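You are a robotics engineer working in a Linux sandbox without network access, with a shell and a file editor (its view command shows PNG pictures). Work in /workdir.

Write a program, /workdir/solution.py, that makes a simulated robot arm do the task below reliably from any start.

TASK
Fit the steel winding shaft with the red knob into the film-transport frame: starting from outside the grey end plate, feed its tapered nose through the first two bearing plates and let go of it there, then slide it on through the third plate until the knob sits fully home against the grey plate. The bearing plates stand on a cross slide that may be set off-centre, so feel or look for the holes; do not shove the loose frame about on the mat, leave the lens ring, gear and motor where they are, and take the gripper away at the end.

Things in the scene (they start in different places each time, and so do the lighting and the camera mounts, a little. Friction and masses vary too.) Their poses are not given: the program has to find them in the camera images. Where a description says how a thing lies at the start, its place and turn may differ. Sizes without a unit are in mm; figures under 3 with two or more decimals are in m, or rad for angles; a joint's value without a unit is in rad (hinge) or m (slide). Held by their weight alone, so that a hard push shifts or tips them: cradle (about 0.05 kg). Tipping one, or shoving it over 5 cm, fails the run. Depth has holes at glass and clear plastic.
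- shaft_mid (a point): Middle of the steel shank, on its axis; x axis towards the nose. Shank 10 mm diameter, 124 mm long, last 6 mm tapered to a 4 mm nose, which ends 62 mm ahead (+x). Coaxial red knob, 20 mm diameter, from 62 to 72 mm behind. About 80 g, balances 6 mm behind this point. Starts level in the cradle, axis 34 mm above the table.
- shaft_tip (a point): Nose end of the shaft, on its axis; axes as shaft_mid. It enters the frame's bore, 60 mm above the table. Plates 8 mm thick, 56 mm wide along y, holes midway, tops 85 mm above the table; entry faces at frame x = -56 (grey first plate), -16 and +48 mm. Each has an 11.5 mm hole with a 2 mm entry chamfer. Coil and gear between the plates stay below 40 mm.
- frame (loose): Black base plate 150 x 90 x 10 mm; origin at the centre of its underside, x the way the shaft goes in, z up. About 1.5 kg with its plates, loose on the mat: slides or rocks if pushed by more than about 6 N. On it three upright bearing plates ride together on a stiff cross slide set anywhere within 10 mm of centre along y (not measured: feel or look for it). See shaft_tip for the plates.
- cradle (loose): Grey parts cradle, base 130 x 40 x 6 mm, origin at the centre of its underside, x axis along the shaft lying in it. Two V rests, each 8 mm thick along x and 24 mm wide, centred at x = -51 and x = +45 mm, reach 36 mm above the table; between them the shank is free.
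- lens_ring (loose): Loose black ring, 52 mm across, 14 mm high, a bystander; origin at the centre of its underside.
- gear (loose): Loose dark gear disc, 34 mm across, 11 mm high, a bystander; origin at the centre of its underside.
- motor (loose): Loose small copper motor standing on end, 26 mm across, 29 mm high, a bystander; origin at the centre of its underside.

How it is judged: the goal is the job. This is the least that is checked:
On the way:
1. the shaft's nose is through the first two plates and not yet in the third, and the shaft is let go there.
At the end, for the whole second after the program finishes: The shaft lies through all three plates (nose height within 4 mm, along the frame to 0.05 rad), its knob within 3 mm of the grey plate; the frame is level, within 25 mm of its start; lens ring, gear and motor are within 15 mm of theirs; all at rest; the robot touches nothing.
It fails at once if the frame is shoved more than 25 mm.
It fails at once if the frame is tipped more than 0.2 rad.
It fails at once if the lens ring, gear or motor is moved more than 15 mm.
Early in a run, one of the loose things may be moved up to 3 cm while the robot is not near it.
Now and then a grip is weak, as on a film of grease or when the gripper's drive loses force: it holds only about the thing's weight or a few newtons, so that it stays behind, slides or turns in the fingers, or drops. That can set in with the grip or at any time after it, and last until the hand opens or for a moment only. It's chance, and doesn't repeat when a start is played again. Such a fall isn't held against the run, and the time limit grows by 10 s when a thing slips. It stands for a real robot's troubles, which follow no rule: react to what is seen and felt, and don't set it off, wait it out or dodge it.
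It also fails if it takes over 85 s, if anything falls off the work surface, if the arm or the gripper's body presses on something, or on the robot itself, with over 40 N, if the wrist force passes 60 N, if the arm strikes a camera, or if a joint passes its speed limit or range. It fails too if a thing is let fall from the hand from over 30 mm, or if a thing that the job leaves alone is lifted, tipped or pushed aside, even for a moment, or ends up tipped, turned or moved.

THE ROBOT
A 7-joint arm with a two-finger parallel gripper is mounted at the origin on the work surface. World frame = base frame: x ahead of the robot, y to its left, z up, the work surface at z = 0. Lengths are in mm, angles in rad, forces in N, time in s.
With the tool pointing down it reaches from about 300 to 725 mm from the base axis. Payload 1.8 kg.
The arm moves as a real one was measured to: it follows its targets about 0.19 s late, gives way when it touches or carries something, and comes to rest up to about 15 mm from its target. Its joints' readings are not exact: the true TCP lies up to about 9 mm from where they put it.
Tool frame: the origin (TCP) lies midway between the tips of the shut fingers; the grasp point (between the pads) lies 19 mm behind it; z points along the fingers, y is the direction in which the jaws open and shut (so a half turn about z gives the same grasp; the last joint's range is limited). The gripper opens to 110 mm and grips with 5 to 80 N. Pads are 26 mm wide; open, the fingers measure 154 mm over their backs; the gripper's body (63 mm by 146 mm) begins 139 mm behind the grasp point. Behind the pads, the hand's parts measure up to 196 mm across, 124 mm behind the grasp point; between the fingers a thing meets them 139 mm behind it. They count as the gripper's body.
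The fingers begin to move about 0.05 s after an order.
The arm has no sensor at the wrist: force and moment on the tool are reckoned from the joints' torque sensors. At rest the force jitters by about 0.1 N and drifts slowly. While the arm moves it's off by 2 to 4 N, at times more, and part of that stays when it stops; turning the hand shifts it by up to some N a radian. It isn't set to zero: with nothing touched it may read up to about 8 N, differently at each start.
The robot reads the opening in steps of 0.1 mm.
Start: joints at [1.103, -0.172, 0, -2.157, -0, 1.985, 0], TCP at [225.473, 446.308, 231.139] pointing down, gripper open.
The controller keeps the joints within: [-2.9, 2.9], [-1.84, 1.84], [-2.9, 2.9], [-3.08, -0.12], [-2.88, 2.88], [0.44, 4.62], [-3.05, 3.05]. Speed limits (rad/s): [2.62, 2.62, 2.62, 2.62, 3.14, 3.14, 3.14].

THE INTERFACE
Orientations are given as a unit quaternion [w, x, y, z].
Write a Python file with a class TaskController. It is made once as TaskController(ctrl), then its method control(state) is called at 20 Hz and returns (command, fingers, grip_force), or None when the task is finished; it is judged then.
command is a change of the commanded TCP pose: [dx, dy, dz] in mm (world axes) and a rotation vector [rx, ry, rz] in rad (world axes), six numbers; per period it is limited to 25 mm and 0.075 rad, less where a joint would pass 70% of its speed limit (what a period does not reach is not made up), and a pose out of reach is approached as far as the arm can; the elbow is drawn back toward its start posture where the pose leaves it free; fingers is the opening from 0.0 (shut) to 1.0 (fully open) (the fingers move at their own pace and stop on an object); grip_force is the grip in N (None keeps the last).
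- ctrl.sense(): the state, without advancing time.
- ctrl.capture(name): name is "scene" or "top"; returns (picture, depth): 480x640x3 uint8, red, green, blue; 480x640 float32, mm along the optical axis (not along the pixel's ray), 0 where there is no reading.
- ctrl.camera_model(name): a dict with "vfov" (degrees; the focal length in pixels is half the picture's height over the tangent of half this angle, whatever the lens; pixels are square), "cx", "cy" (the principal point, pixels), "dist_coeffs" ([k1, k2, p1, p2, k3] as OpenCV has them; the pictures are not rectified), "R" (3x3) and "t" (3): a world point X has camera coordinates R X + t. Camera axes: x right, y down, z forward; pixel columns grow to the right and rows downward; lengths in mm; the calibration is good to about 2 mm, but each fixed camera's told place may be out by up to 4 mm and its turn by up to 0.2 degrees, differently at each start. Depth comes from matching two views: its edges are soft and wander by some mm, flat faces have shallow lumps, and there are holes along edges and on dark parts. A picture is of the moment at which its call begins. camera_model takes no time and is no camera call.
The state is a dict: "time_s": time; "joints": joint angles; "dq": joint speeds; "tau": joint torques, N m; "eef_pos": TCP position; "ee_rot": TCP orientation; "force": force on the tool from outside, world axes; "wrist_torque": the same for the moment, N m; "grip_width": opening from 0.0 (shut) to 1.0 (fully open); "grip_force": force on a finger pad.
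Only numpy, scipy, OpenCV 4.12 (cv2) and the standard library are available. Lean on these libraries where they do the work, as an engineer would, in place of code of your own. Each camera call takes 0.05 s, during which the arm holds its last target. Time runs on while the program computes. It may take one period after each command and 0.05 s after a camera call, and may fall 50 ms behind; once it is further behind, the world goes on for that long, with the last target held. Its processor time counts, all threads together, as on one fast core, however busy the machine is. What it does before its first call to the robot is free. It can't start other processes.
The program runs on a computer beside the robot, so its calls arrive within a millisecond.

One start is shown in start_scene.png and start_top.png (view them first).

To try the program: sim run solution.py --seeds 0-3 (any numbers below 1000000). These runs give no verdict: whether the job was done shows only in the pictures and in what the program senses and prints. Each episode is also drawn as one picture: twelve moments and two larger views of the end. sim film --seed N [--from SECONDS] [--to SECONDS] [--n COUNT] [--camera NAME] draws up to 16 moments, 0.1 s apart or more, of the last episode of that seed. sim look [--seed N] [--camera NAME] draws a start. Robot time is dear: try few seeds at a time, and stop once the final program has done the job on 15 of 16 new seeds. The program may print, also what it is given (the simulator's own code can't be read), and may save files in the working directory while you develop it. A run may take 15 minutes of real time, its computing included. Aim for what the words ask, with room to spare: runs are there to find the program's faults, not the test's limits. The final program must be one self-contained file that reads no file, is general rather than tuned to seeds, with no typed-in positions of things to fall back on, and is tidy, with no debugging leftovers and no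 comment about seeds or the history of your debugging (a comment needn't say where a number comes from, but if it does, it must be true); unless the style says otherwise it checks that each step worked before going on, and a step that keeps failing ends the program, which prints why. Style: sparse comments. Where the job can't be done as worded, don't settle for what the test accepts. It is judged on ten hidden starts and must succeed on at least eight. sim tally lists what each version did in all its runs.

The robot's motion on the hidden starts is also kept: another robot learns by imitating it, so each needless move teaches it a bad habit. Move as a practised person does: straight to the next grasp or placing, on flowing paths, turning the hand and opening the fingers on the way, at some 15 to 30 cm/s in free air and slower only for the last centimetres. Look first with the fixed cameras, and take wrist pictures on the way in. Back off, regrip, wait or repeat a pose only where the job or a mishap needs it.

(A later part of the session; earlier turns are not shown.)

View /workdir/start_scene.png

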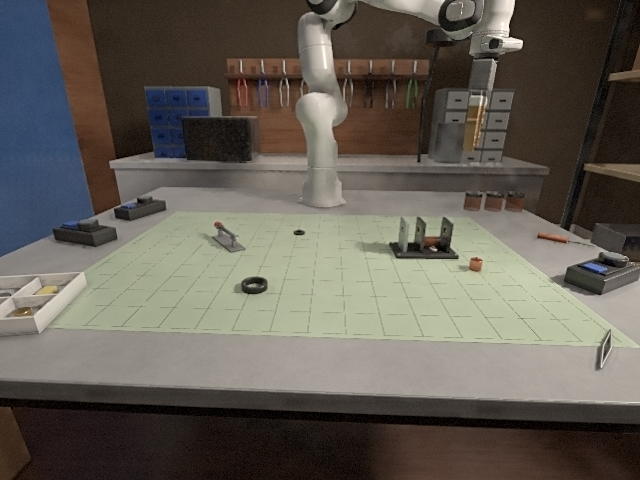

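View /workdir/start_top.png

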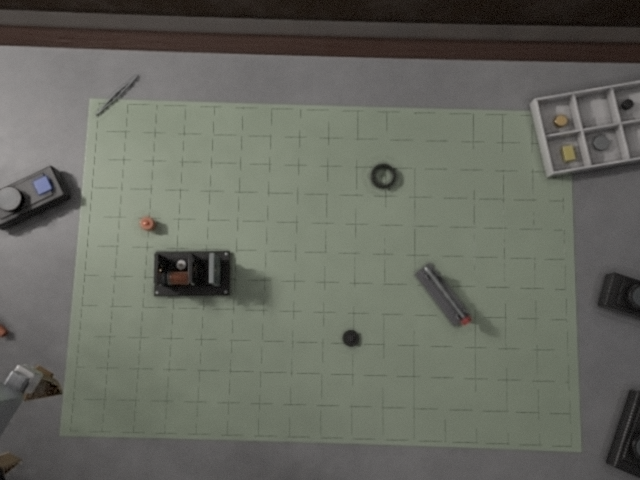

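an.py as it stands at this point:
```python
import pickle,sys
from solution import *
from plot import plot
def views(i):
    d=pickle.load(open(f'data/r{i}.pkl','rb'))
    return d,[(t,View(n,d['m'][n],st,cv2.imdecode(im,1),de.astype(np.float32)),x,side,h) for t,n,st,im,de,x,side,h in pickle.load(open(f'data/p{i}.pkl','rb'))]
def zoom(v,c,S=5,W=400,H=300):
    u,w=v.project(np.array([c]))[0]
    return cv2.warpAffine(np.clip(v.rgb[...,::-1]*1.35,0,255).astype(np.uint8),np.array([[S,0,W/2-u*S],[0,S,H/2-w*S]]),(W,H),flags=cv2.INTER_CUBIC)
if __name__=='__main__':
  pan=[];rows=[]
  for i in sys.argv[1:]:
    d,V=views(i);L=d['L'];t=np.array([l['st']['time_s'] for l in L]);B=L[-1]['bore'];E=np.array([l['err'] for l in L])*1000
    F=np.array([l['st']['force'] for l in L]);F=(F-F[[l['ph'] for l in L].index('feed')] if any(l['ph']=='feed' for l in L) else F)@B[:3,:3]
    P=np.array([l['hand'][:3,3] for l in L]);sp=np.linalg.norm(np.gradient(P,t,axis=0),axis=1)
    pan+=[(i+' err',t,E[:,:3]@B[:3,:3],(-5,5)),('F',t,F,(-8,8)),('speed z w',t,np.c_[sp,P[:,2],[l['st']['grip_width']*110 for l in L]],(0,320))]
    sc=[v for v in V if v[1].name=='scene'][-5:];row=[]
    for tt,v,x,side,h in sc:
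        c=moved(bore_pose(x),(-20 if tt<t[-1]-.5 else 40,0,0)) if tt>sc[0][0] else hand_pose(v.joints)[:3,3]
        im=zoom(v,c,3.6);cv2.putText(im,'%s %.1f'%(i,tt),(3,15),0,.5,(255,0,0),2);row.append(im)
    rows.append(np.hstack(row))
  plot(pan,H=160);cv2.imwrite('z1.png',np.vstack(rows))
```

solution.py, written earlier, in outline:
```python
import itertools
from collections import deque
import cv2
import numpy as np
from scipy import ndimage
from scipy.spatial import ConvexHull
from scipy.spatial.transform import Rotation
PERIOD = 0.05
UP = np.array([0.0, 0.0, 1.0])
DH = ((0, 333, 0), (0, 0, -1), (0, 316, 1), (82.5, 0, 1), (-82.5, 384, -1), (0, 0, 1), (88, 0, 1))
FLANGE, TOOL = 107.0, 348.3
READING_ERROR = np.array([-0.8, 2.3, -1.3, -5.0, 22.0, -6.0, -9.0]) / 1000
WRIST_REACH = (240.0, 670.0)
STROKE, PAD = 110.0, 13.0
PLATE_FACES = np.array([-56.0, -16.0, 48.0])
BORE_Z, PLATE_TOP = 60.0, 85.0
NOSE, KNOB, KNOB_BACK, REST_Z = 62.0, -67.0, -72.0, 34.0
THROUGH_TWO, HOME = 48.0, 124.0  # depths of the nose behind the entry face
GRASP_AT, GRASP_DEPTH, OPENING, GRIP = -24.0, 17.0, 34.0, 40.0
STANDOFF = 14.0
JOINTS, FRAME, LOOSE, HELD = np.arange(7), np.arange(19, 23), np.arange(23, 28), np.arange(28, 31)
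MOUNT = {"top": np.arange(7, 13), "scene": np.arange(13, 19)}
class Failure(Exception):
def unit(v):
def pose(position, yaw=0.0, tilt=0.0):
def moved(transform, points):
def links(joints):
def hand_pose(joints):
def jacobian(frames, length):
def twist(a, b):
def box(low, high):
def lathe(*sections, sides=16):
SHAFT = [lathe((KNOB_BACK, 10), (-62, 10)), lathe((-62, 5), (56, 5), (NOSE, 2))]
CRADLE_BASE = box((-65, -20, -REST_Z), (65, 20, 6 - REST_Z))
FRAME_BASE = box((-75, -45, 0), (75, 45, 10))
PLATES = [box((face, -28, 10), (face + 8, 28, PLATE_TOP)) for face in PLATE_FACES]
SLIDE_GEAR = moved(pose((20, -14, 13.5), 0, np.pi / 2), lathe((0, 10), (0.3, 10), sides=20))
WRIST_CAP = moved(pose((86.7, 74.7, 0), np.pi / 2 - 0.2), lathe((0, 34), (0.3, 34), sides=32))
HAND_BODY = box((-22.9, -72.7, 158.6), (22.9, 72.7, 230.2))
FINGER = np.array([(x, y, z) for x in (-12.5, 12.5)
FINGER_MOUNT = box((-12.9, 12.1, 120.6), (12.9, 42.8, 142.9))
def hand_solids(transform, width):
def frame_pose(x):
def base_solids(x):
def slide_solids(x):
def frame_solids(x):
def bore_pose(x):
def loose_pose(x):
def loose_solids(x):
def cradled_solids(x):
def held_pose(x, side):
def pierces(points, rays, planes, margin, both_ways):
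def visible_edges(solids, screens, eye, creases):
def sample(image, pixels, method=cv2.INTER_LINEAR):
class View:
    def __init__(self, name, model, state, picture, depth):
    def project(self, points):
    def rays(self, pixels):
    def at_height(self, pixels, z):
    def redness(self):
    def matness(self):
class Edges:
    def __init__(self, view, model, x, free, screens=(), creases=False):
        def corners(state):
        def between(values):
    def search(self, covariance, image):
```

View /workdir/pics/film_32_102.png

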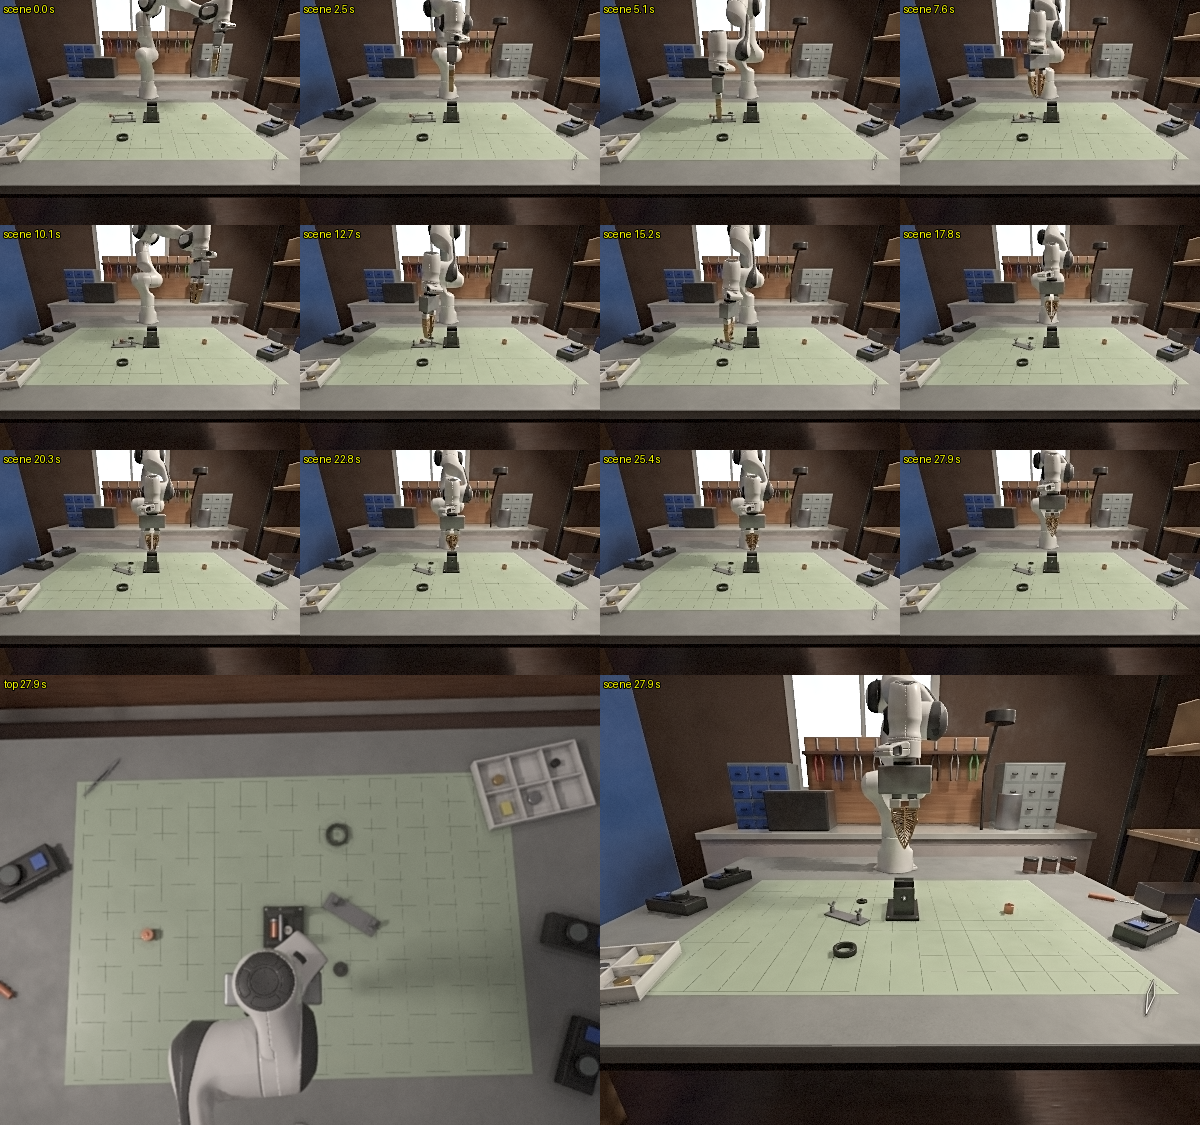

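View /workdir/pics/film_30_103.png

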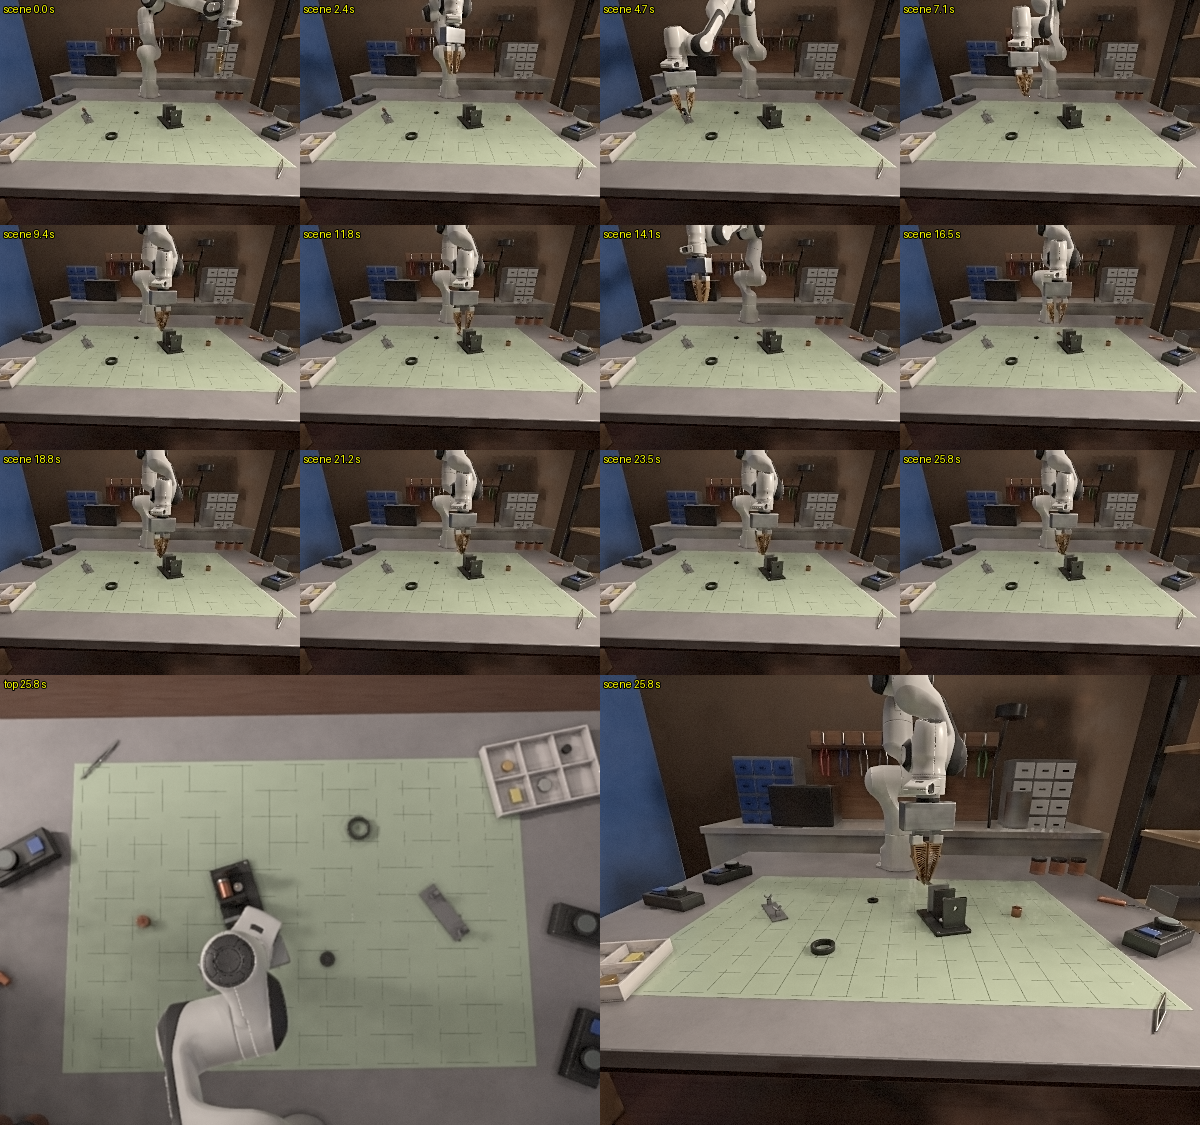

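```bash
cd /workdir && cat > t19.py <<'E'
import sys
from an import *
def draw(im,v,c,solids,S,W,H,col=(0,255,255)):
    u,w=v.project(np.array([c]))[0]
    for s in solids:
        p=(v.project(s)-(u,w))*S+(W/2,H/2)
        cv2.polylines(im,[cv2.convexHull(p.astype(np.int32))],True,col,1)
def corr(v,x,p):
    m=MOUNT[v.name];return p+x[m[:3]]+np.cross(x[m[3:]],p-v.eye)
if __name__=='__main__':
  i,t0,t1=sys.argv[1],float(sys.argv[2]),float(sys.argv[3])
  d,V=views(i);ims=[]
  for k,(t,v,x,side,h) in enumerate(V):
    if not t0<t<t1: continue
    x=V[min(k+1,len(V)-1)][2]
    H=hand_pose(v.joints+x[:7]);P=H@held_pose(x,side) if h else loose_pose(x)
    c=P[:3,3];S=5
    im=zoom(v,c,S,400,300);im2=im.copy();draw(im2,v,c,[corr(v,x,moved(P,s)) for s in SHAFT],S,400,300)
    cv2.putText(im,'%s %.1f'%(v.name,t),(3,15),0,.5,(255,0,0),2);ims.append(np.vstack([im,im2]))
  ims=ims[:12]
  while len(ims)%4: ims.append(0*ims[0])
  cv2.imwrite(sys.argv[4],np.vstack([np.hstack(ims[k:k+4]) for k in range(0,len(ims),4)]))
E
export OMP_NUM_THREADS=1; python3 t19.py 54490 9.5 17.5 z.png; python3 t19.py 51683 14 24 z1.png
```

View /workdir/z.png

View /workdir/z1.png

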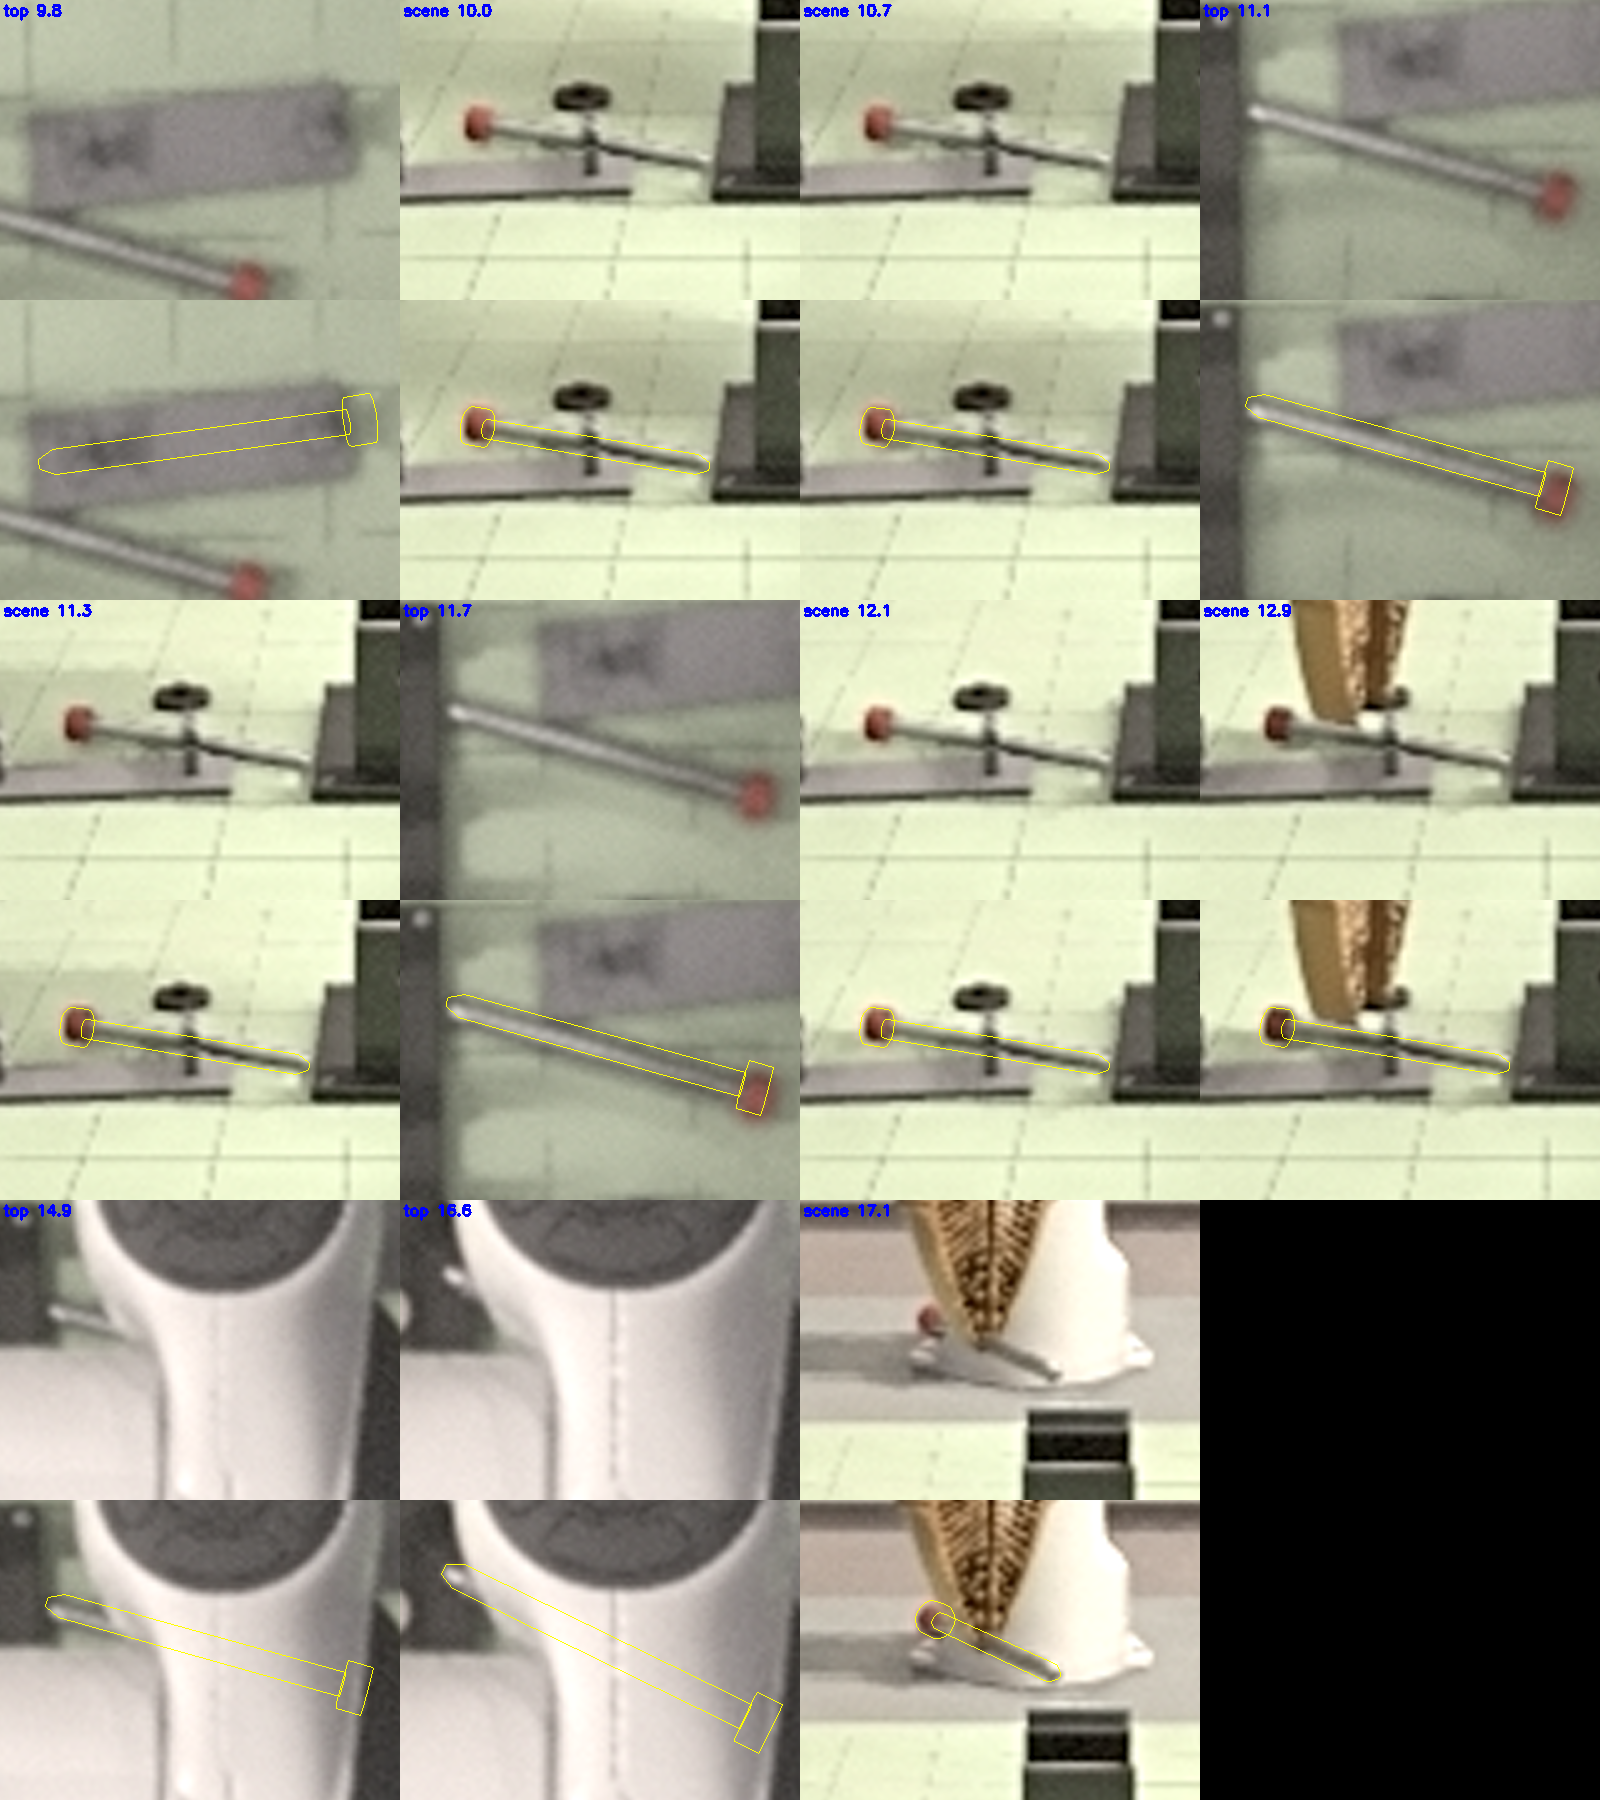

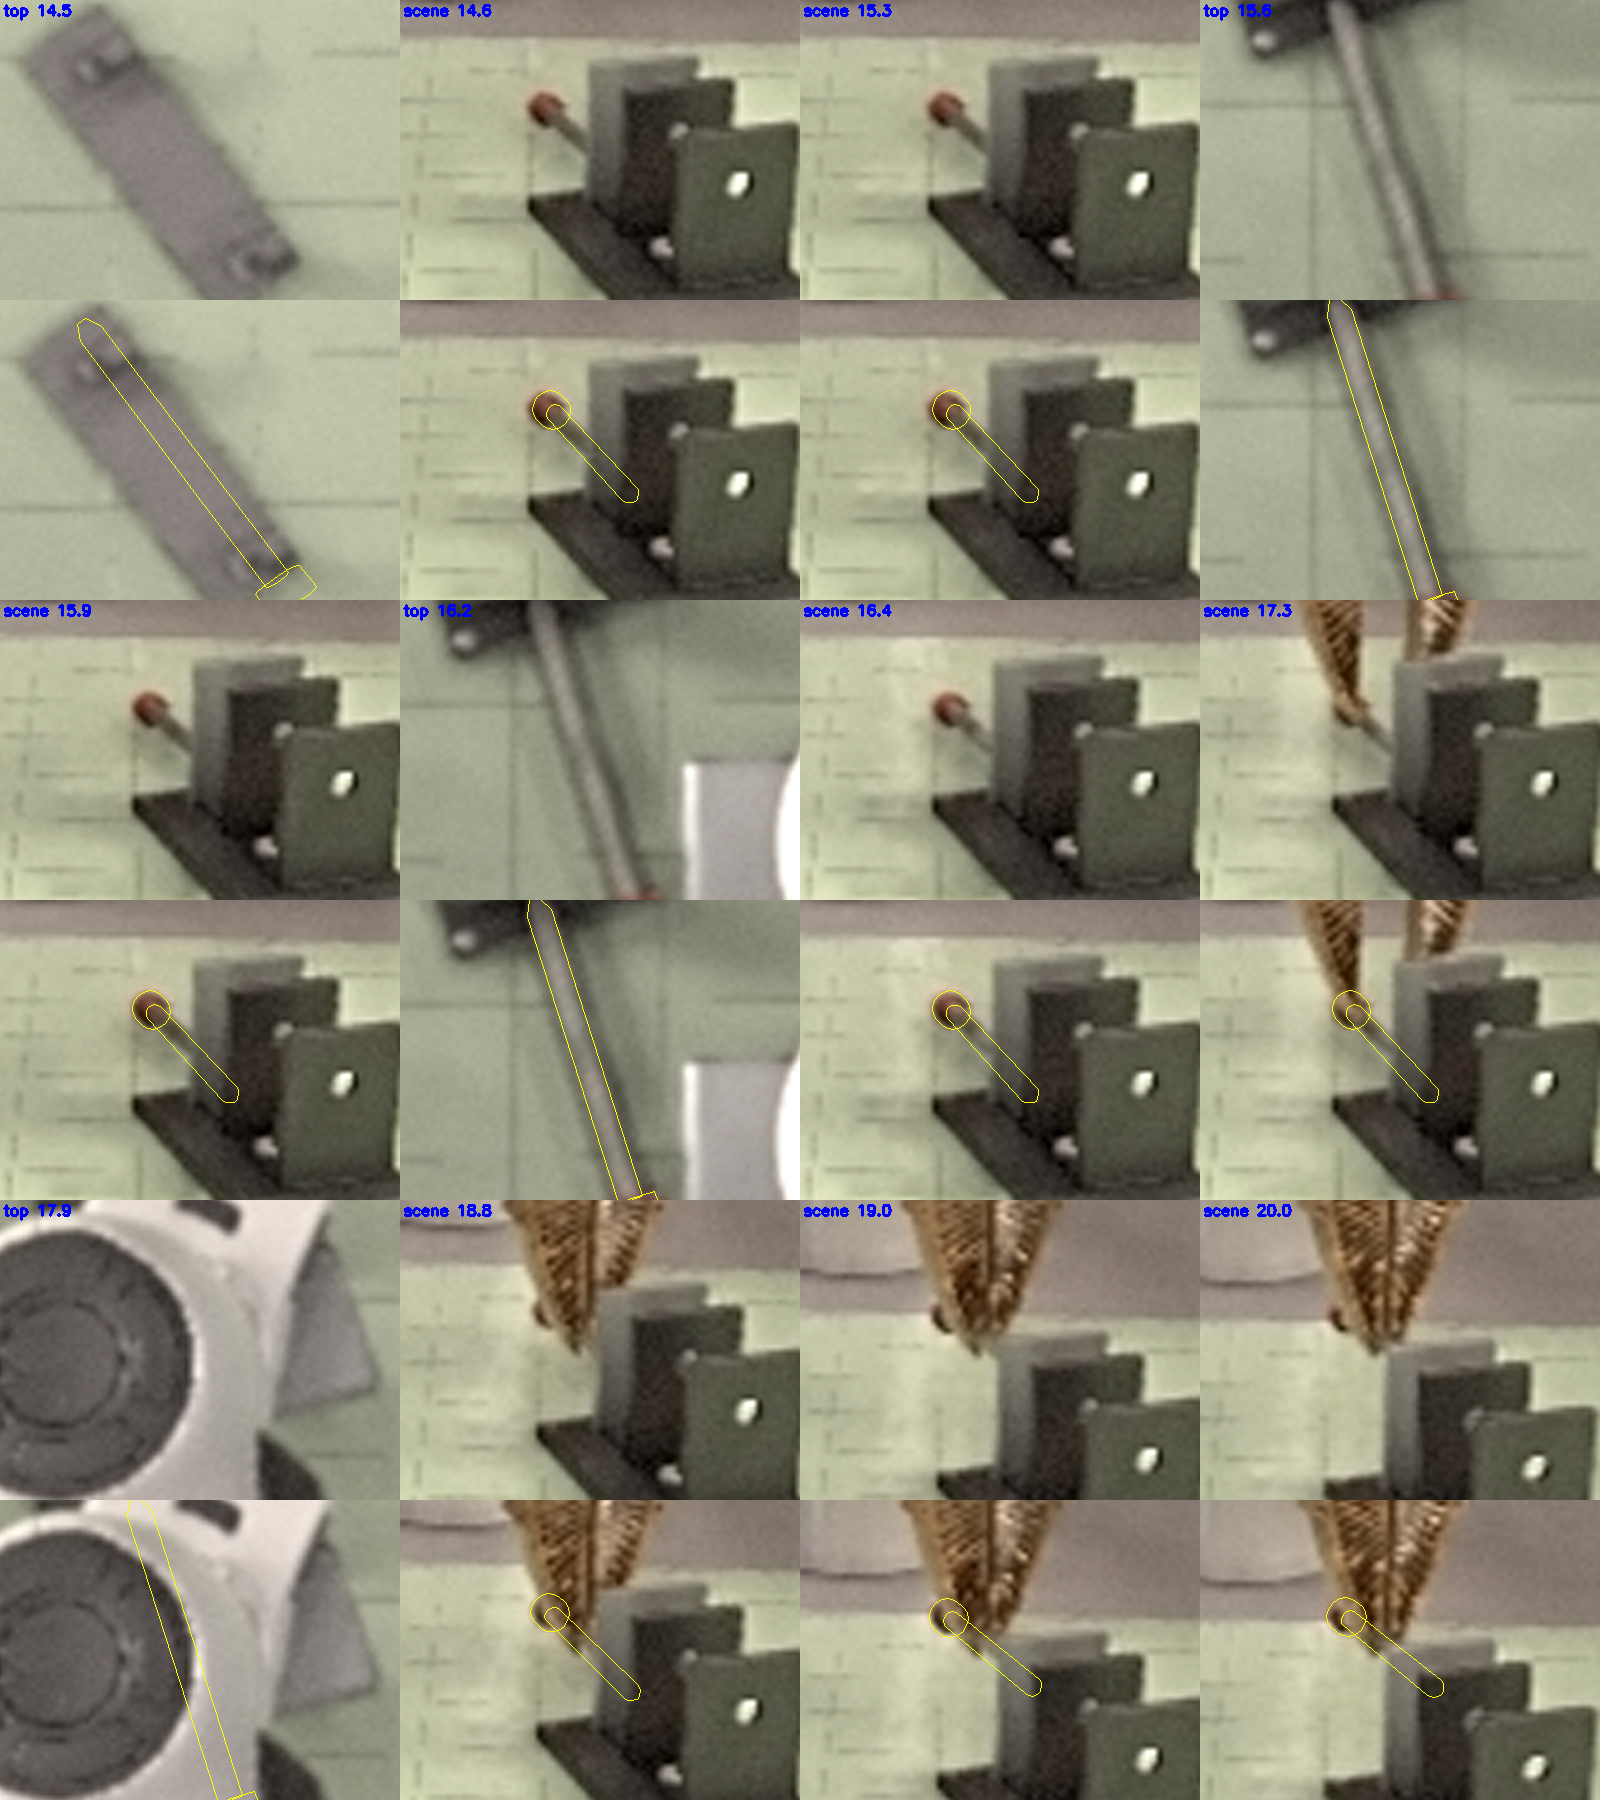

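```bash
cd /workdir && sim film --seed 102 --from 13.2 --to 16.4 --n 12 --camera scene; cat > t20.py <<'E'
import pickle,sys,numpy as np
np.set_printoptions(precision=1,suppress=True,linewidth=200)
d=pickle.load(open(f'data/r{sys.argv[1]}.pkl','rb'))
for l in d['L'][::2]:
    s=l['st']
    if float(sys.argv[2])<s['time_s']<float(sys.argv[3]): print('%.2f'%s['time_s'],l['ph'],l['hand'][:3,3],l['err'][:3]*1e3,np.array(s['force']),'%.1f %.1f'%(s['grip_width']*110,s['grip_force']))
E
python3 t20.py 54490 12.5 16.5; python3 t20.py 53723 5.2 7.6
```

```text
picture: /workdir/pics/part_0_102.png
12.55 pick [ 465.8 -103.1   49.2] [-0.4  0.2 -1. ] [ 2.4 -1.7  0.5] 34.0 0.0
12.65 pick [ 466.2 -103.6   41. ] [-0.7  0.6 -1.5] [ 3.  -1.7  0.7] 34.0 0.0
12.75 pick [ 465.  -103.6   31.6] [ 0.4  0.6 -0.4] [ 2.  -2.6  0.5] 34.0 0.0
12.90 pick [ 464.9 -103.8   20. ] [0.6 0.8 0.4] [ 2.2 -2.4  0.3] 34.0 0.0
13.00 pick [ 466.  -103.8   13.7] [-0.5  0.8 -0.3] [ 2.8 -2.1  0.2] 34.0 0.0
13.10 pick [ 465.7 -103.7    7.8] [-0.2  0.7 -0.2] [ 3.3 -2.  -0.1] 34.0 0.0
13.20 pick [ 466.2 -103.8    4.5] [-0.7  0.8 -0.6] [-0.  -1.4  8.9] 34.0 4.6
13.30 pick [ 467.  -103.8    5.3] [-1.5  0.8 -2.9] [ 0.6 -1.8  5.3] 34.0 2.1
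13.40 pick [ 467.  -103.7    5.3] [-1.5  0.7 -3. ] [ 0.6 -1.8  4.7] 34.0 2.2
13.50 pick [ 467.  -103.7    5.2] [-1.5  0.7 -2.9] [ 0.4 -1.7  5.3] 34.0 2.3
13.60 pick [ 467.  -103.7    5.2] [-1.5  0.7 -2.9] [ 0.4 -1.6  5.3] 34.0 2.4
13.70 pick [ 466.9 -103.6    5.1] [-1.5  0.6 -2.8] [ 0.2 -1.9  5.7] 34.0 2.6
13.80 pick [ 466.9 -103.7    5. ] [-1.4  0.7 -2.7] [ 0.3 -1.7  6.1] 34.0 2.8
13.90 pick [ 466.9 -103.6    4.9] [-1.4  0.6 -2.7] [ 0.1 -1.9  6.5] 34.0 2.9
14.00 pick [ 466.9 -103.7    4.9] [-1.4  0.7 -2.6] [ 0.5 -1.7  6.6] 34.0 2.9
14.10 pick [ 466.9 -103.7    4.8] [-1.4  0.7 -2.6] [ 0.4 -1.7  6.8] 34.0 3.1
14.20 pick [ 466.9 -103.7    4.8] [-1.4  0.7 -2.5] [ 0.4 -1.7  6.9] 34.0 3.2
14.30 pick [ 466.8 -103.7    4.7] [-1.3  0.7 -2.5] [ 0.5 -1.9  6.8] 34.0 3.3
14.40 pick [ 466.8 -103.7    4.7] [-1.3  0.7 -2.4] [ 0.5 -1.9  7.2] 34.0 3.4
14.50 pick [ 466.8 -103.7    4.6] [-1.3  0.6 -2.4] [ 0.7 -2.   7.5] 34.0 3.5
14.60 pick [ 466.8 -103.6    4.6] [-1.3  0.6 -2.3] [ 0.9 -2.1  7.9] 34.0 3.6
14.70 pick [ 466.7 -103.6    4.6] [-1.2  0.6 -2.3] [ 0.9 -2.1  7.7] 34.0 3.7
14.80 pick [ 466.7 -103.6    4.5] [-1.2  0.6 -2.2] [ 1.1 -2.2  8.2] 34.0 3.8
14.95 pick [ 467.9 -103.3    4.1] [-2.4  0.3 -1.8] [ 0.7 -3.3  4.1] 10.1 8.8
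15.05 pick [ 467.5 -103.     3.5] [-2.   0.  -1.2] [ 1.8 -3.1 10. ] 6.4 40.0
15.15 pick [ 467.5 -103.     3.5] [-2.   0.  -1.2] [ 1.5 -3.   9.9] 6.4 40.0
15.25 carry [ 467.5 -103.     3.5] [-2.1  0.  -1.2] [ 1.5 -3.3  9.9] 6.4 40.0
15.35 carry [ 467.5 -103.     3.5] [-2.1  0.  -1.2] [ 1.5 -3.1  9.8] 6.4 40.0
15.45 carry [ 467.6 -103.     3.6] [-2.1  0.  -1. ] [ 1.6 -3.5  8.1] 6.4 40.0
15.55 carry [ 467.4 -102.9    3.8] [-1.9 -0.1  0.5] [ 2.6 -3.7  3.2] 6.4 40.0
15.65 carry [ 464.9 -102.1    4.2] [ 0.6 -0.9  4.4] [ 2.8 -2.9 -1.5] 6.4 40.0
15.75 carry [ 461.4 -100.9    7.3] [ 4.1 -2.1  9. ] [ 2.6 -2.3 -2.7] 6.4 40.0
15.85 carry [ 461.9 -100.8   17.5] [ 3.6 -2.2  9.9] [ 3.5 -2.  -3.2] 6.4 40.0
15.95 carry [ 463.7 -101.9   34. ] [ 1.8 -1.1  7. ] [ 3.  -0.8 -2.3] 6.4 40.0
16.05 carry [ 464.7 -102.8   52.3] [ 0.8 -0.2  3.9] [ 3.6 -2.2 -1.6] 6.4 40.0
16.15 carry [ 464.6 -102.7   68.6] [ 0.7 -0.1  2.8] [ 2.9 -2.1 -0.6] 6.4 40.0
16.25 carry [ 462.9 -101.6   81.8] [ 1.3 -0.4  3.2] [ 2.6 -2.2 -1.1] 6.4 40.0
16.35 carry [459.8 -99.2  92.3] [ 1.5 -0.3  3.6] [ 2.3 -3.  -1.8] 6.4 40.0
16.45 carry [455.4 -94.8 100.6] [ 0.4 -0.2  3. ] [ 3.1 -3.  -2.7] 6.4 40.0
5.28 pick [ 514.5 -359.2   16.4] [ 0.  -0.   0.6] [ 2.9  0.6 -1.3] 34.0 0.0
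5.43 pick [ 514.5 -359.1   16.4] [-0.  -0.2  0.6] [ 3.1  0.2 -1.7] 25.0 0.0
5.53 pick [ 514.7 -358.9   16.5] [-0.2 -0.4  0.5] [ 2.5  0.6 -2.3] 6.3 40.0
5.63 pick [ 514.6 -358.9   16.5] [-0.1 -0.4  0.5] [ 3.   0.4 -2.1] 6.3 40.0
5.73 pick [ 514.6 -358.9   16.5] [-0.1 -0.4  0.5] [ 2.8  0.2 -1.8] 6.3 40.0
5.83 carry [ 514.5 -358.9   16.5] [-0.1 -0.4  0.5] [ 3.   0.3 -1.9] 6.3 40.0
5.93 regain [ 514.5 -359.    16.7] [-0.  -0.3  0.2] [ 3.2  0.2 -2.2] 21.5 0.0
6.03 regain [ 514.8 -359.4   17.6] [-0.3  0.1  0. ] [ 3.2  0.6 -1.8] 24.5 0.0
6.13 regain [ 515.5 -359.6   19. ] [-1.   0.3 -0.7] [ 3.4  1.  -1.5] 25.0 0.0
6.23 regain [ 515.8 -359.7   19.7] [-1.3  0.4 -1.1] [ 3.2  1.4 -1.4] 25.0 0.0
6.33 regain [ 515.6 -359.7   19.5] [-1.1  0.4 -0.7] [ 2.8  1.2 -1.4] 25.0 0.0
6.48 regain [ 515.6 -359.7   19.3] [-1.1  0.4 -0.5] [ 3.   1.4 -1.2] 25.0 0.0
6.58 regain [ 515.5 -359.7   19.1] [-1.   0.4 -0.4] [ 3.2  1.2 -0.8] 25.0 0.0
6.73 regain [ 515.3 -359.9   19. ] [-0.8  0.7 -0.3] [ 3.7  1.3 -0.6] 25.0 0.0
6.88 regain [ 515.4 -359.7   18.8] [-0.9  0.4 -0.1] [ 3.3  1.1 -0.4] 6.3 40.1
6.98 regain [ 515.4 -359.7   18.8] [-0.9  0.4 -0.1] [ 3.5  1.1 -0.5] 6.3 40.1
7.13 regain [ 515.4 -359.7   18.8] [-0.9  0.5 -0.1] [ 3.9  0.8 -0.5] 6.3 40.1
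7.23 regain [ 515.4 -359.7   18.8] [-0.9  0.5 -0.1] [ 3.9  0.9 -0.7] 6.3 40.1
7.33 regain [ 515.4 -359.7   18.8] [-0.9  0.5 -0.1] [ 4.1  1.  -0.9] 6.3 40.1
7.43 regain [ 515.4 -359.8   19. ] [-0.9  0.5  0.6] [ 3.5  1.1 -2.2] 6.3 40.1
7.53 regain [ 514.8 -359.5   20.4] [-0.3  0.2  2.4] [ 3.7  0.9 -3.4] 6.3 40.0
```

View /workdir/pics/part_0_102.png

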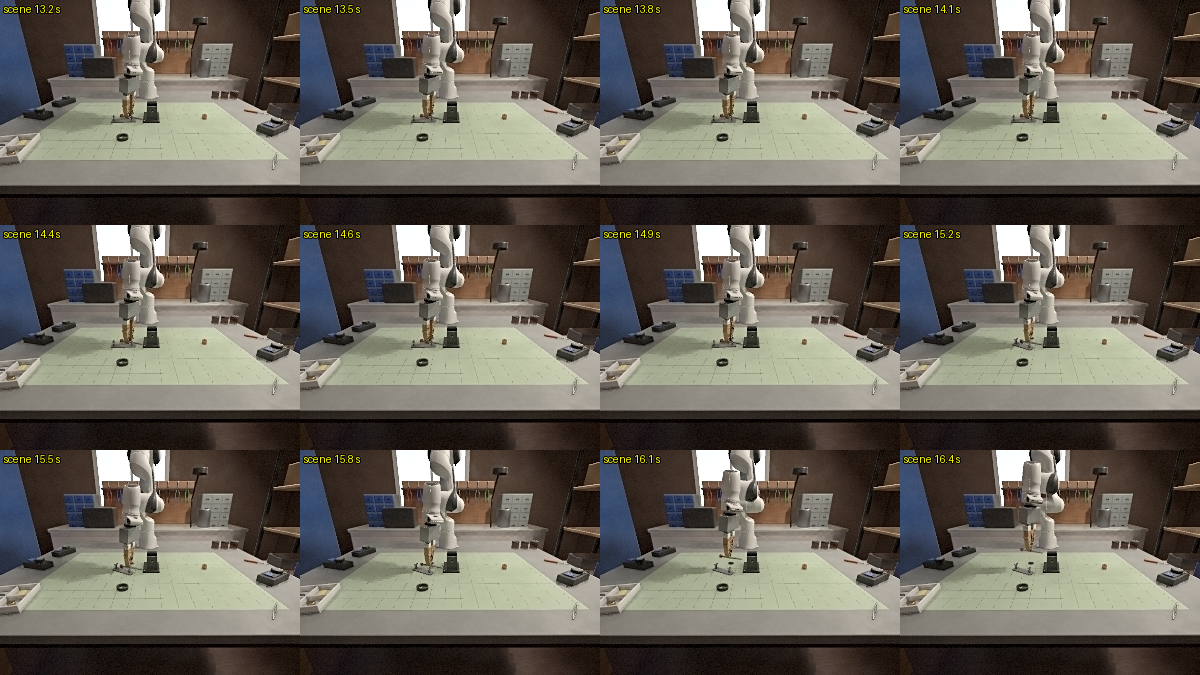

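```bash
cd /workdir && cat > t21.py <<'E'
import pickle,sys
from solution import *
np.set_printoptions(precision=1,suppress=True,linewidth=200)
d=pickle.load(open(f'data/r{sys.argv[1]}.pkl','rb'));B=None
for l in d['L']:
    s=l['st']
    if float(sys.argv[2])<s['time_s']<float(sys.argv[3]):
        if B is None: B=l['bore'];M=np.array(s['wrist_torque']);F=np.array(s['force'])
        print('%.2f'%s['time_s'],l['ph'],moved(np.linalg.inv(B)@l['hand']@l['held'],(62,0,0)),l['err'][:3]@B[:3,:3]*1e3,(s['force']-F)@B[:3,:3],'%.1f'%((s['wrist_torque']-M)@B[:3,1]/.241),'%.1f %.1f'%(s['grip_width']*110,s['grip_force']))
print([e for e in d['ev'] if e[0]>float(sys.argv[2])])
E
python3 t21.py 51683 19 25.9
```

```text
19.02 carry [-13.   -0.1  -1.4] [-1.   0.2 -4.6] [0. 0. 0.] 0.0 6.4 40.0
19.07 feed [-13.5   0.3   1.2] [-0.6 -0.2 -4.3] [0.6 0.3 1. ] -0.6 6.4 40.0
19.12 feed [-13.4   0.4   2.6] [-0.8 -0.3 -3.6] [0.7 0.6 1.2] -0.9 6.4 40.0
19.17 feed [-13.4   0.3   2.5] [-0.7 -0.3 -2.4] [1.  0.6 0.8] -1.2 6.4 40.0
19.22 feed [-14.    0.3   1.6] [-0.1 -0.3 -1.1] [0.8 0.4 1.8] -1.4 6.4 40.0
19.27 feed [-14.8   0.3   0.1] [ 0.9 -0.3  0.3] [0.2 0.5 2.2] -0.9 6.4 40.0
19.32 feed [-15.4   0.3  -1.3] [ 1.9 -0.3  1.5] [-0.9  0.6  2. ] -0.1 6.4 40.0
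19.37 feed [-15.1   0.2  -2.1] [ 2.2 -0.2  2.1] [-0.6  0.3  1. ] -0.2 6.4 40.0
19.42 feed [-13.8   0.1  -2.1] [ 1.9 -0.2  2.1] [-0.7  0.6  0.5] -0.2 6.4 40.0
19.47 press [-11.7   0.1  -1.4] [ 1.1 -0.1  1.5] [-1.5  0.2 -0.1] 1.0 6.4 40.0
19.52 press [-9.3  0.1 -0.5] [ 0.2 -0.1  0.7] [-1.  -0.9  0.2] 0.4 6.4 40.0
19.57 press [-6.9  0.   0.2] [-0.6 -0.  -0. ] [-1.2 -0.2  0.6] 0.6 6.4 40.0
19.62 press [-4.8  0.   0.6] [-1.  -0.  -0.4] [-0.3 -0.5 -0.1] 0.1 6.4 40.0
19.67 press [-3.2  0.1  0.5] [-1.  -0.  -0.3] [ 0.4 -0.4 -0.5] -0.2 6.4 40.0
19.72 press [-2.   0.2  0. ] [-0.5 -0.1  0.1] [-0.4 -0.1 -0.2] 0.2 6.4 40.0
19.77 press [-1.   0.4 -0.5] [ 0.1 -0.2  0.5] [ 0.1 -0.8 -0.5] -0.2 6.4 40.0
19.82 press [ 0.2  0.5 -0.9] [ 0.6 -0.3  0.8] [-0.2 -0.9 -0.1] -0.1 6.4 40.0
19.87 press [ 1.7  0.6 -1. ] [ 0.8 -0.5  0.9] [-2.1 -0.5  1.2] 3.1 6.4 40.0
19.92 press [ 2.3  0.8 -1.5] [ 4.2 -0.6  1.3] [-3.  -0.5  1.2] 3.4 6.4 40.0
20.02 press [ 3.9  1.1 -2.6] [ 3.5 -0.9  2.1] [-3.  -0.1  1. ] 3.4 6.4 40.0
20.07 press [ 5.1  1.1 -2.8] [ 3.  -0.9  2.3] [-3.2 -0.7  1.5] 3.3 6.4 40.0
20.12 press [ 6.5  1.1 -2.8] [ 1.2 -0.9  2.4] [-0.1 -0.5  1. ] 0.5 6.4 40.0
20.17 regain [ 6.6  1.  -2.7] [ 0.3 -0.9  2.2] [-0.  -1.3  0.4] -0.6 6.4 40.0
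20.22 regain [ 6.1  0.7 -2.2] [-0.1 -0.6  1.9] [-0.9 -1.7 -0.2] 0.6 6.4 40.0
20.27 regain [ 5.5  0.4 -1.6] [ 0.1 -0.4  1.3] [-1.  -1.8 -0.2] 0.5 6.4 40.0
20.32 regain [ 5.3  0.3 -0.7] [ 0.1 -0.3  0.6] [-1.4 -1.3 -0.4] 0.7 6.4 40.0
20.37 regain [5.7 0.4 0.2] [-0.3 -0.3 -0.1] [ 0.6 -1.3 -0.3] -0.6 6.4 40.0
20.42 regain [6.  0.6 0.6] [-0.8 -0.5 -0.5] [ 0.4 -1.2 -0.6] -0.3 6.4 40.0
20.47 regain [6.  0.8 0.7] [-1.1 -0.7 -0.5] [ 0.7 -1.2 -0.8] -0.5 6.4 40.0
20.52 regain [5.4 0.9 0.3] [-1.2 -0.8 -0.3] [ 1.1 -1.  -0.1] -0.9 6.4 40.0
20.57 regain [ 4.4  0.9 -0.2] [-0.8 -0.7  0.2] [ 0.7 -0.5 -0.2] -0.9 6.4 40.0
20.62 regain [ 3.2  0.7 -0.7] [-0.4 -0.6  0.6] [ 1.3 -0.8 -0.3] -1.2 6.4 40.0
20.67 regain [ 2.   0.5 -0.9] [-0.  -0.4  0.8] [ 1.  -0.6  0.1] -1.1 6.4 40.0
20.72 regain [ 1.   0.4 -0.9] [ 0.2 -0.3  0.7] [ 1.2 -0.5 -0. ] -1.4 6.4 40.0
20.77 regain [ 0.2  0.4 -0.6] [ 0.1 -0.3  0.5] [ 1.4 -0.2  0.2] -1.6 6.4 40.0
20.82 regain [-0.3  0.5 -0.2] [-0.1 -0.5  0.2] [ 1.1 -0.   0.4] -1.3 6.4 40.0
20.87 regain [-0.6  0.7  0.2] [-0.3 -0.6 -0.1] [ 1.3 -0.2  0.3] -1.4 6.4 40.0
20.92 regain [-0.8  0.8  0.4] [-0.4 -0.7 -0.3] [ 1.2 -0.2  0.2] -1.3 6.4 40.0
20.97 regain [-0.9  0.9  0.5] [-0.5 -0.7 -0.4] [ 0.8 -0.2  0.2] -1.0 6.4 40.0
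21.02 regain [-0.9  0.8  0.5] [-0.6 -0.6 -0.4] [ 0.8 -0.   0.4] -1.1 6.4 40.0
21.07 regain [-1.   0.6  0.5] [-0.6 -0.5 -0.4] [1.3 0.1 0.1] -1.3 6.4 40.0
21.17 regain [-1.   0.4  0.5] [-0.6 -0.3 -0.4] [1.1 0.1 0.3] -1.2 6.4 40.0
21.22 regain [-1.   0.4  0.6] [-0.6 -0.3 -0.4] [ 0.9 -0.1  0.3] -1.2 6.4 40.0
21.27 regain [-1.   0.5  0.6] [-0.6 -0.3 -0.5] [ 1.1 -0.3  0.4] -1.2 6.4 40.0
21.32 regain [-1.   0.6  0.6] [-0.6 -0.4 -0.4] [ 1.3 -0.5  0.1] -1.3 6.4 40.0
21.37 regain [-1.   0.7  0.6] [-0.6 -0.5 -0.5] [ 0.9 -0.6 -0.3] -0.9 6.4 40.0
21.42 regain [-1.   0.7  0.6] [-0.6 -0.5 -0.5] [ 0.9 -0.4 -0.2] -1.0 6.4 40.0
21.47 regain [-1.   0.5  0.6] [-0.6 -0.4 -0.5] [ 0.9 -0.5 -0. ] -0.9 6.4 40.0
21.52 regain [-1.   0.4  0.6] [-0.5 -0.3 -0.5] [ 0.6 -0.4 -0.5] -0.5 6.4 40.0
21.57 regain [-1.   0.3  0.6] [-0.5 -0.2 -0.5] [ 0.6 -0.6 -0.6] -0.6 6.4 40.0
21.62 regain [-1.   0.3  0.6] [-0.5 -0.2 -0.5] [ 0.9 -1.  -0.6] -0.8 6.4 40.0
21.67 regain [-0.9  0.5  0.6] [-0.5 -0.3 -0.5] [ 0.4 -1.3 -0.5] -0.4 6.4 40.0
21.72 regain [-0.9  0.7  0.6] [-0.4 -0.5 -0.5] [ 0.4 -1.5 -0.4] -0.4 6.4 40.0
21.77 regain [-0.9  1.   0.5] [-0.4 -0.7 -0.5] [-0.  -1.9 -0.1] -0.1 6.4 40.0
21.82 regain [-0.9  1.2  0.5] [-0.3 -0.8 -0.4] [-0.4 -1.5  0.2] 0.1 6.4 40.0
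21.87 regain [-0.9  1.3  0.4] [-0.2 -0.9 -0.3] [-1.1 -1.  -0.3] 0.7 6.4 40.0
21.92 regain [-1.   1.3  0.2] [-0.1 -0.8 -0.2] [-1.1 -1.  -0.3] 0.7 6.4 40.0
21.97 regain [-1.1  1.1  0.1] [ 0.1 -0.6 -0.1] [-0.9 -1.  -0. ] 0.6 6.4 40.0
22.02 regain [-1.1  0.7  0.1] [ 0.1 -0.2 -0.1] [-1.1 -1.1 -0.1] 0.7 6.4 40.0
22.07 regain [-1.2  0.4  0.1] [ 0.2  0.1 -0.1] [-1.1 -1.  -0.2] 0.8 6.4 40.0
22.12 regain [-1.2  0.2  0.1] [ 0.2  0.3 -0.1] [-1.1 -1.1 -0.1] 0.7 6.4 40.0
22.17 regain [-1.2  0.2  0.1] [ 0.2  0.3 -0.1] [-1.3 -0.9 -0.1] 0.8 6.4 40.0
22.22 regain [-1.2  0.4  0.1] [ 0.2  0.1 -0.1] [-1.  -0.9  0.4] 0.5 6.4 40.0
22.27 regain [-1.1  0.7  0.1] [ 0.2 -0.2 -0.1] [-1.3 -1.   0.1] 0.8 6.4 40.0
22.32 regain [-1.1  0.9  0.1] [ 0.1 -0.5 -0.1] [-2.1 -0.8  0.4] 1.4 6.4 40.0
22.37 regain [-1.1  1.1  0.1] [ 0.1 -0.6 -0.1] [-2.  -0.5  0.2] 1.3 6.4 40.0
22.42 regain [-1.1  1.   0.1] [ 0.3 -0.5 -0.1] [-2.2 -0.4  0.2] 1.4 6.4 40.0
22.47 regain [-1.2  0.9 -0. ] [ 0.7 -0.3 -0. ] [-2.2 -0.5  0.4] 1.3 6.4 40.0
22.52 regain [-1.1  0.6 -0.2] [ 1.3 -0.1  0.1] [-2.2 -0.4  0.2] 1.4 6.4 40.0
22.57 regain [-0.5  0.4 -0.4] [1.8 0.  0.3] [-2.1 -0.6  0. ] 1.5 6.4 40.0
22.62 press [ 0.7  0.3 -0.4] [1.8 0.1 0.3] [-2.4  0.3  0.3] 1.5 6.4 40.0
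22.67 press [ 2.6  0.4 -0.3] [1.4 0.  0.2] [-2.2  0.6  0.6] 1.3 6.4 40.0
22.72 press [ 5.   0.5 -0.1] [ 0.7 -0.1  0.1] [-0.9  0.5  0.3] 0.4 6.4 40.0
22.77 press [ 7.2  0.8 -0.1] [ 0.1 -0.4  0.1] [-3.9 -0.5  1.6] 5.8 6.4 40.0
22.82 press [ 7.9  0.9 -1.1] [ 1.  -0.6  0.9] [-2.5 -0.8  1.2] 2.4 6.4 40.0
22.87 press [ 8.4  1.  -2.2] [ 2.2 -0.6  1.8] [-3.3 -0.5  1.1] 3.2 6.4 40.0
22.92 press [ 8.7  0.8 -3.3] [ 3.6 -0.5  2.7] [-3.4  0.   1.4] 3.6 6.4 40.0
22.97 press [ 9.3  0.6 -3.9] [ 4.6 -0.3  3.2] [-4.2 -0.4  1.4] 4.3 6.4 40.0
23.02 press [10.5  0.5 -4.2] [ 7.6 -0.2  3.4] [-4.  -0.2  0.7] 4.3 6.4 40.0
23.12 press [14.4  0.7 -3.5] [ 4.5 -0.4  2.9] [-3.  -0.3 -1.1] 4.0 6.4 40.0
23.17 press [16.8  0.9 -3. ] [ 2.7 -0.6  2.5] [-2.7  0.3 -1.7] 3.7 6.4 40.0
23.22 press [18.8  1.2 -2.8] [-0.4 -0.9  2.3] [ 1.9 -0.2 -0.1] -0.9 6.4 40.0
23.27 regain [18.5  1.2 -2.7] [-2.1 -0.9  2.3] [ 2.3  0.3 -0.3] -1.9 6.4 40.0
23.32 regain [16.2  0.7 -2.8] [-1.9 -0.6  2.4] [ 0.6 -0.1  0.5] -0.6 6.4 40.0
23.37 regain [13.2  0.2 -2.7] [ 0.1 -0.2  2.2] [-0.6 -0.7  0.4] -0.0 6.4 40.0
23.42 regain [11.3 -0.1 -2. ] [1.7 0.1 1.7] [-0.8 -1.3 -0.6] 0.1 6.4 40.0
23.47 regain [11.6 -0.2 -0.8] [1.4 0.2 0.6] [ 0.7 -0.8 -0. ] -0.6 6.4 40.0
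23.52 regain [12.5  0.   0.3] [ 0.3  0.1 -0.3] [ 1.2 -0.5 -0. ] -1.2 6.4 40.0
23.57 regain [12.7  0.3  0.6] [-0.3 -0.1 -0.5] [ 0.7 -0.1 -0.6] -0.5 6.4 40.0
23.62 regain [12.5  0.6  0.4] [-0.6 -0.3 -0.4] [ 1.2 -0.5  0.1] -1.2 6.4 40.0
23.67 regain [11.8  0.7 -0.1] [-0.6 -0.4  0. ] [ 1.5 -0.5 -0.6] -1.1 6.4 40.0
23.72 regain [10.8  0.5 -0.7] [-0.4 -0.3  0.5] [1.3 0.  0.3] -1.2 6.4 40.0
23.77 regain [ 9.6  0.2 -1.2] [-0. -0.  1.] [ 1.6  0.7 -0.1] -1.5 6.4 40.0
23.82 regain [ 8.4 -0.1 -1.4] [0.3 0.2 1.1] [0.6 0.1 0.2] -0.9 6.4 40.0
23.87 regain [ 7.5 -0.2 -1.3] [0.3 0.3 1.1] [0.2 0.2 0.6] -0.6 6.4 40.0
23.92 regain [ 6.9 -0.  -1. ] [0.3 0.1 0.8] [-0.3  0.5 -0.2] 0.0 6.4 40.0
23.97 regain [ 6.6  0.3 -0.7] [ 0.1 -0.1  0.5] [-0.2  0.8  0.1] -0.2 6.4 40.0
24.02 regain [ 6.4  0.6 -0.3] [-0.1 -0.4  0.2] [-0.5  1.1  0. ] 0.1 6.4 40.0
24.07 regain [ 6.4  0.8 -0.1] [-0.2 -0.5  0. ] [-0.5  0.9  0.3] 0.1 6.4 40.0
24.12 regain [ 6.4  0.8 -0. ] [-0.3 -0.6 -0. ] [0.  0.6 0.1] -0.3 6.4 40.0
24.17 regain [ 6.4  0.7 -0.1] [-0.3 -0.4 -0. ] [-0.3  0.8  0.1] 0.0 6.4 40.0
24.22 regain [ 6.3  0.4 -0.1] [-0.3 -0.2 -0. ] [-0.8  1.3 -0.1] 0.4 6.4 40.0
24.32 regain [ 6.3 -0.1 -0. ] [-0.3  0.2 -0. ] [-0.9  1.2 -0.1] 0.6 6.4 40.0
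24.37 regain [ 6.3 -0.  -0. ] [-0.3  0.2 -0. ] [-1.1  1.4 -0.1] 0.6 6.4 40.0
24.42 regain [ 6.3  0.1 -0. ] [-0.3  0.2 -0. ] [-1.   1.3 -0.4] 0.8 6.4 40.0
[(19.02, 'check_held', 'scene', 'hidden'), (19.07, 'check_frame', 'scene', 'there'), (19.47, 'press', 19.92, True), (20.02, 'check_frame', 'scene', 'there'), (21.17, 'see_hand', 'scene', np.float32(0.66715527)), (21.22, 'check_held', 'scene', 'hidden'), (21.27, 'check_frame', 'scene', 'moved'), (20.17, 'regain', 21.27, np.True_), (22.62, 'press', 23.02, True), (23.12, 'check_frame', 'scene', 'moved'), (24.32, 'see_hand', 'scene', np.float32(0.68757206)), (24.37, 'check_held', 'scene', 'hidden'), (24.42, 'check_frame', 'scene', 'moved'), (23.27, 'regain', 24.42, np.True_)]
```

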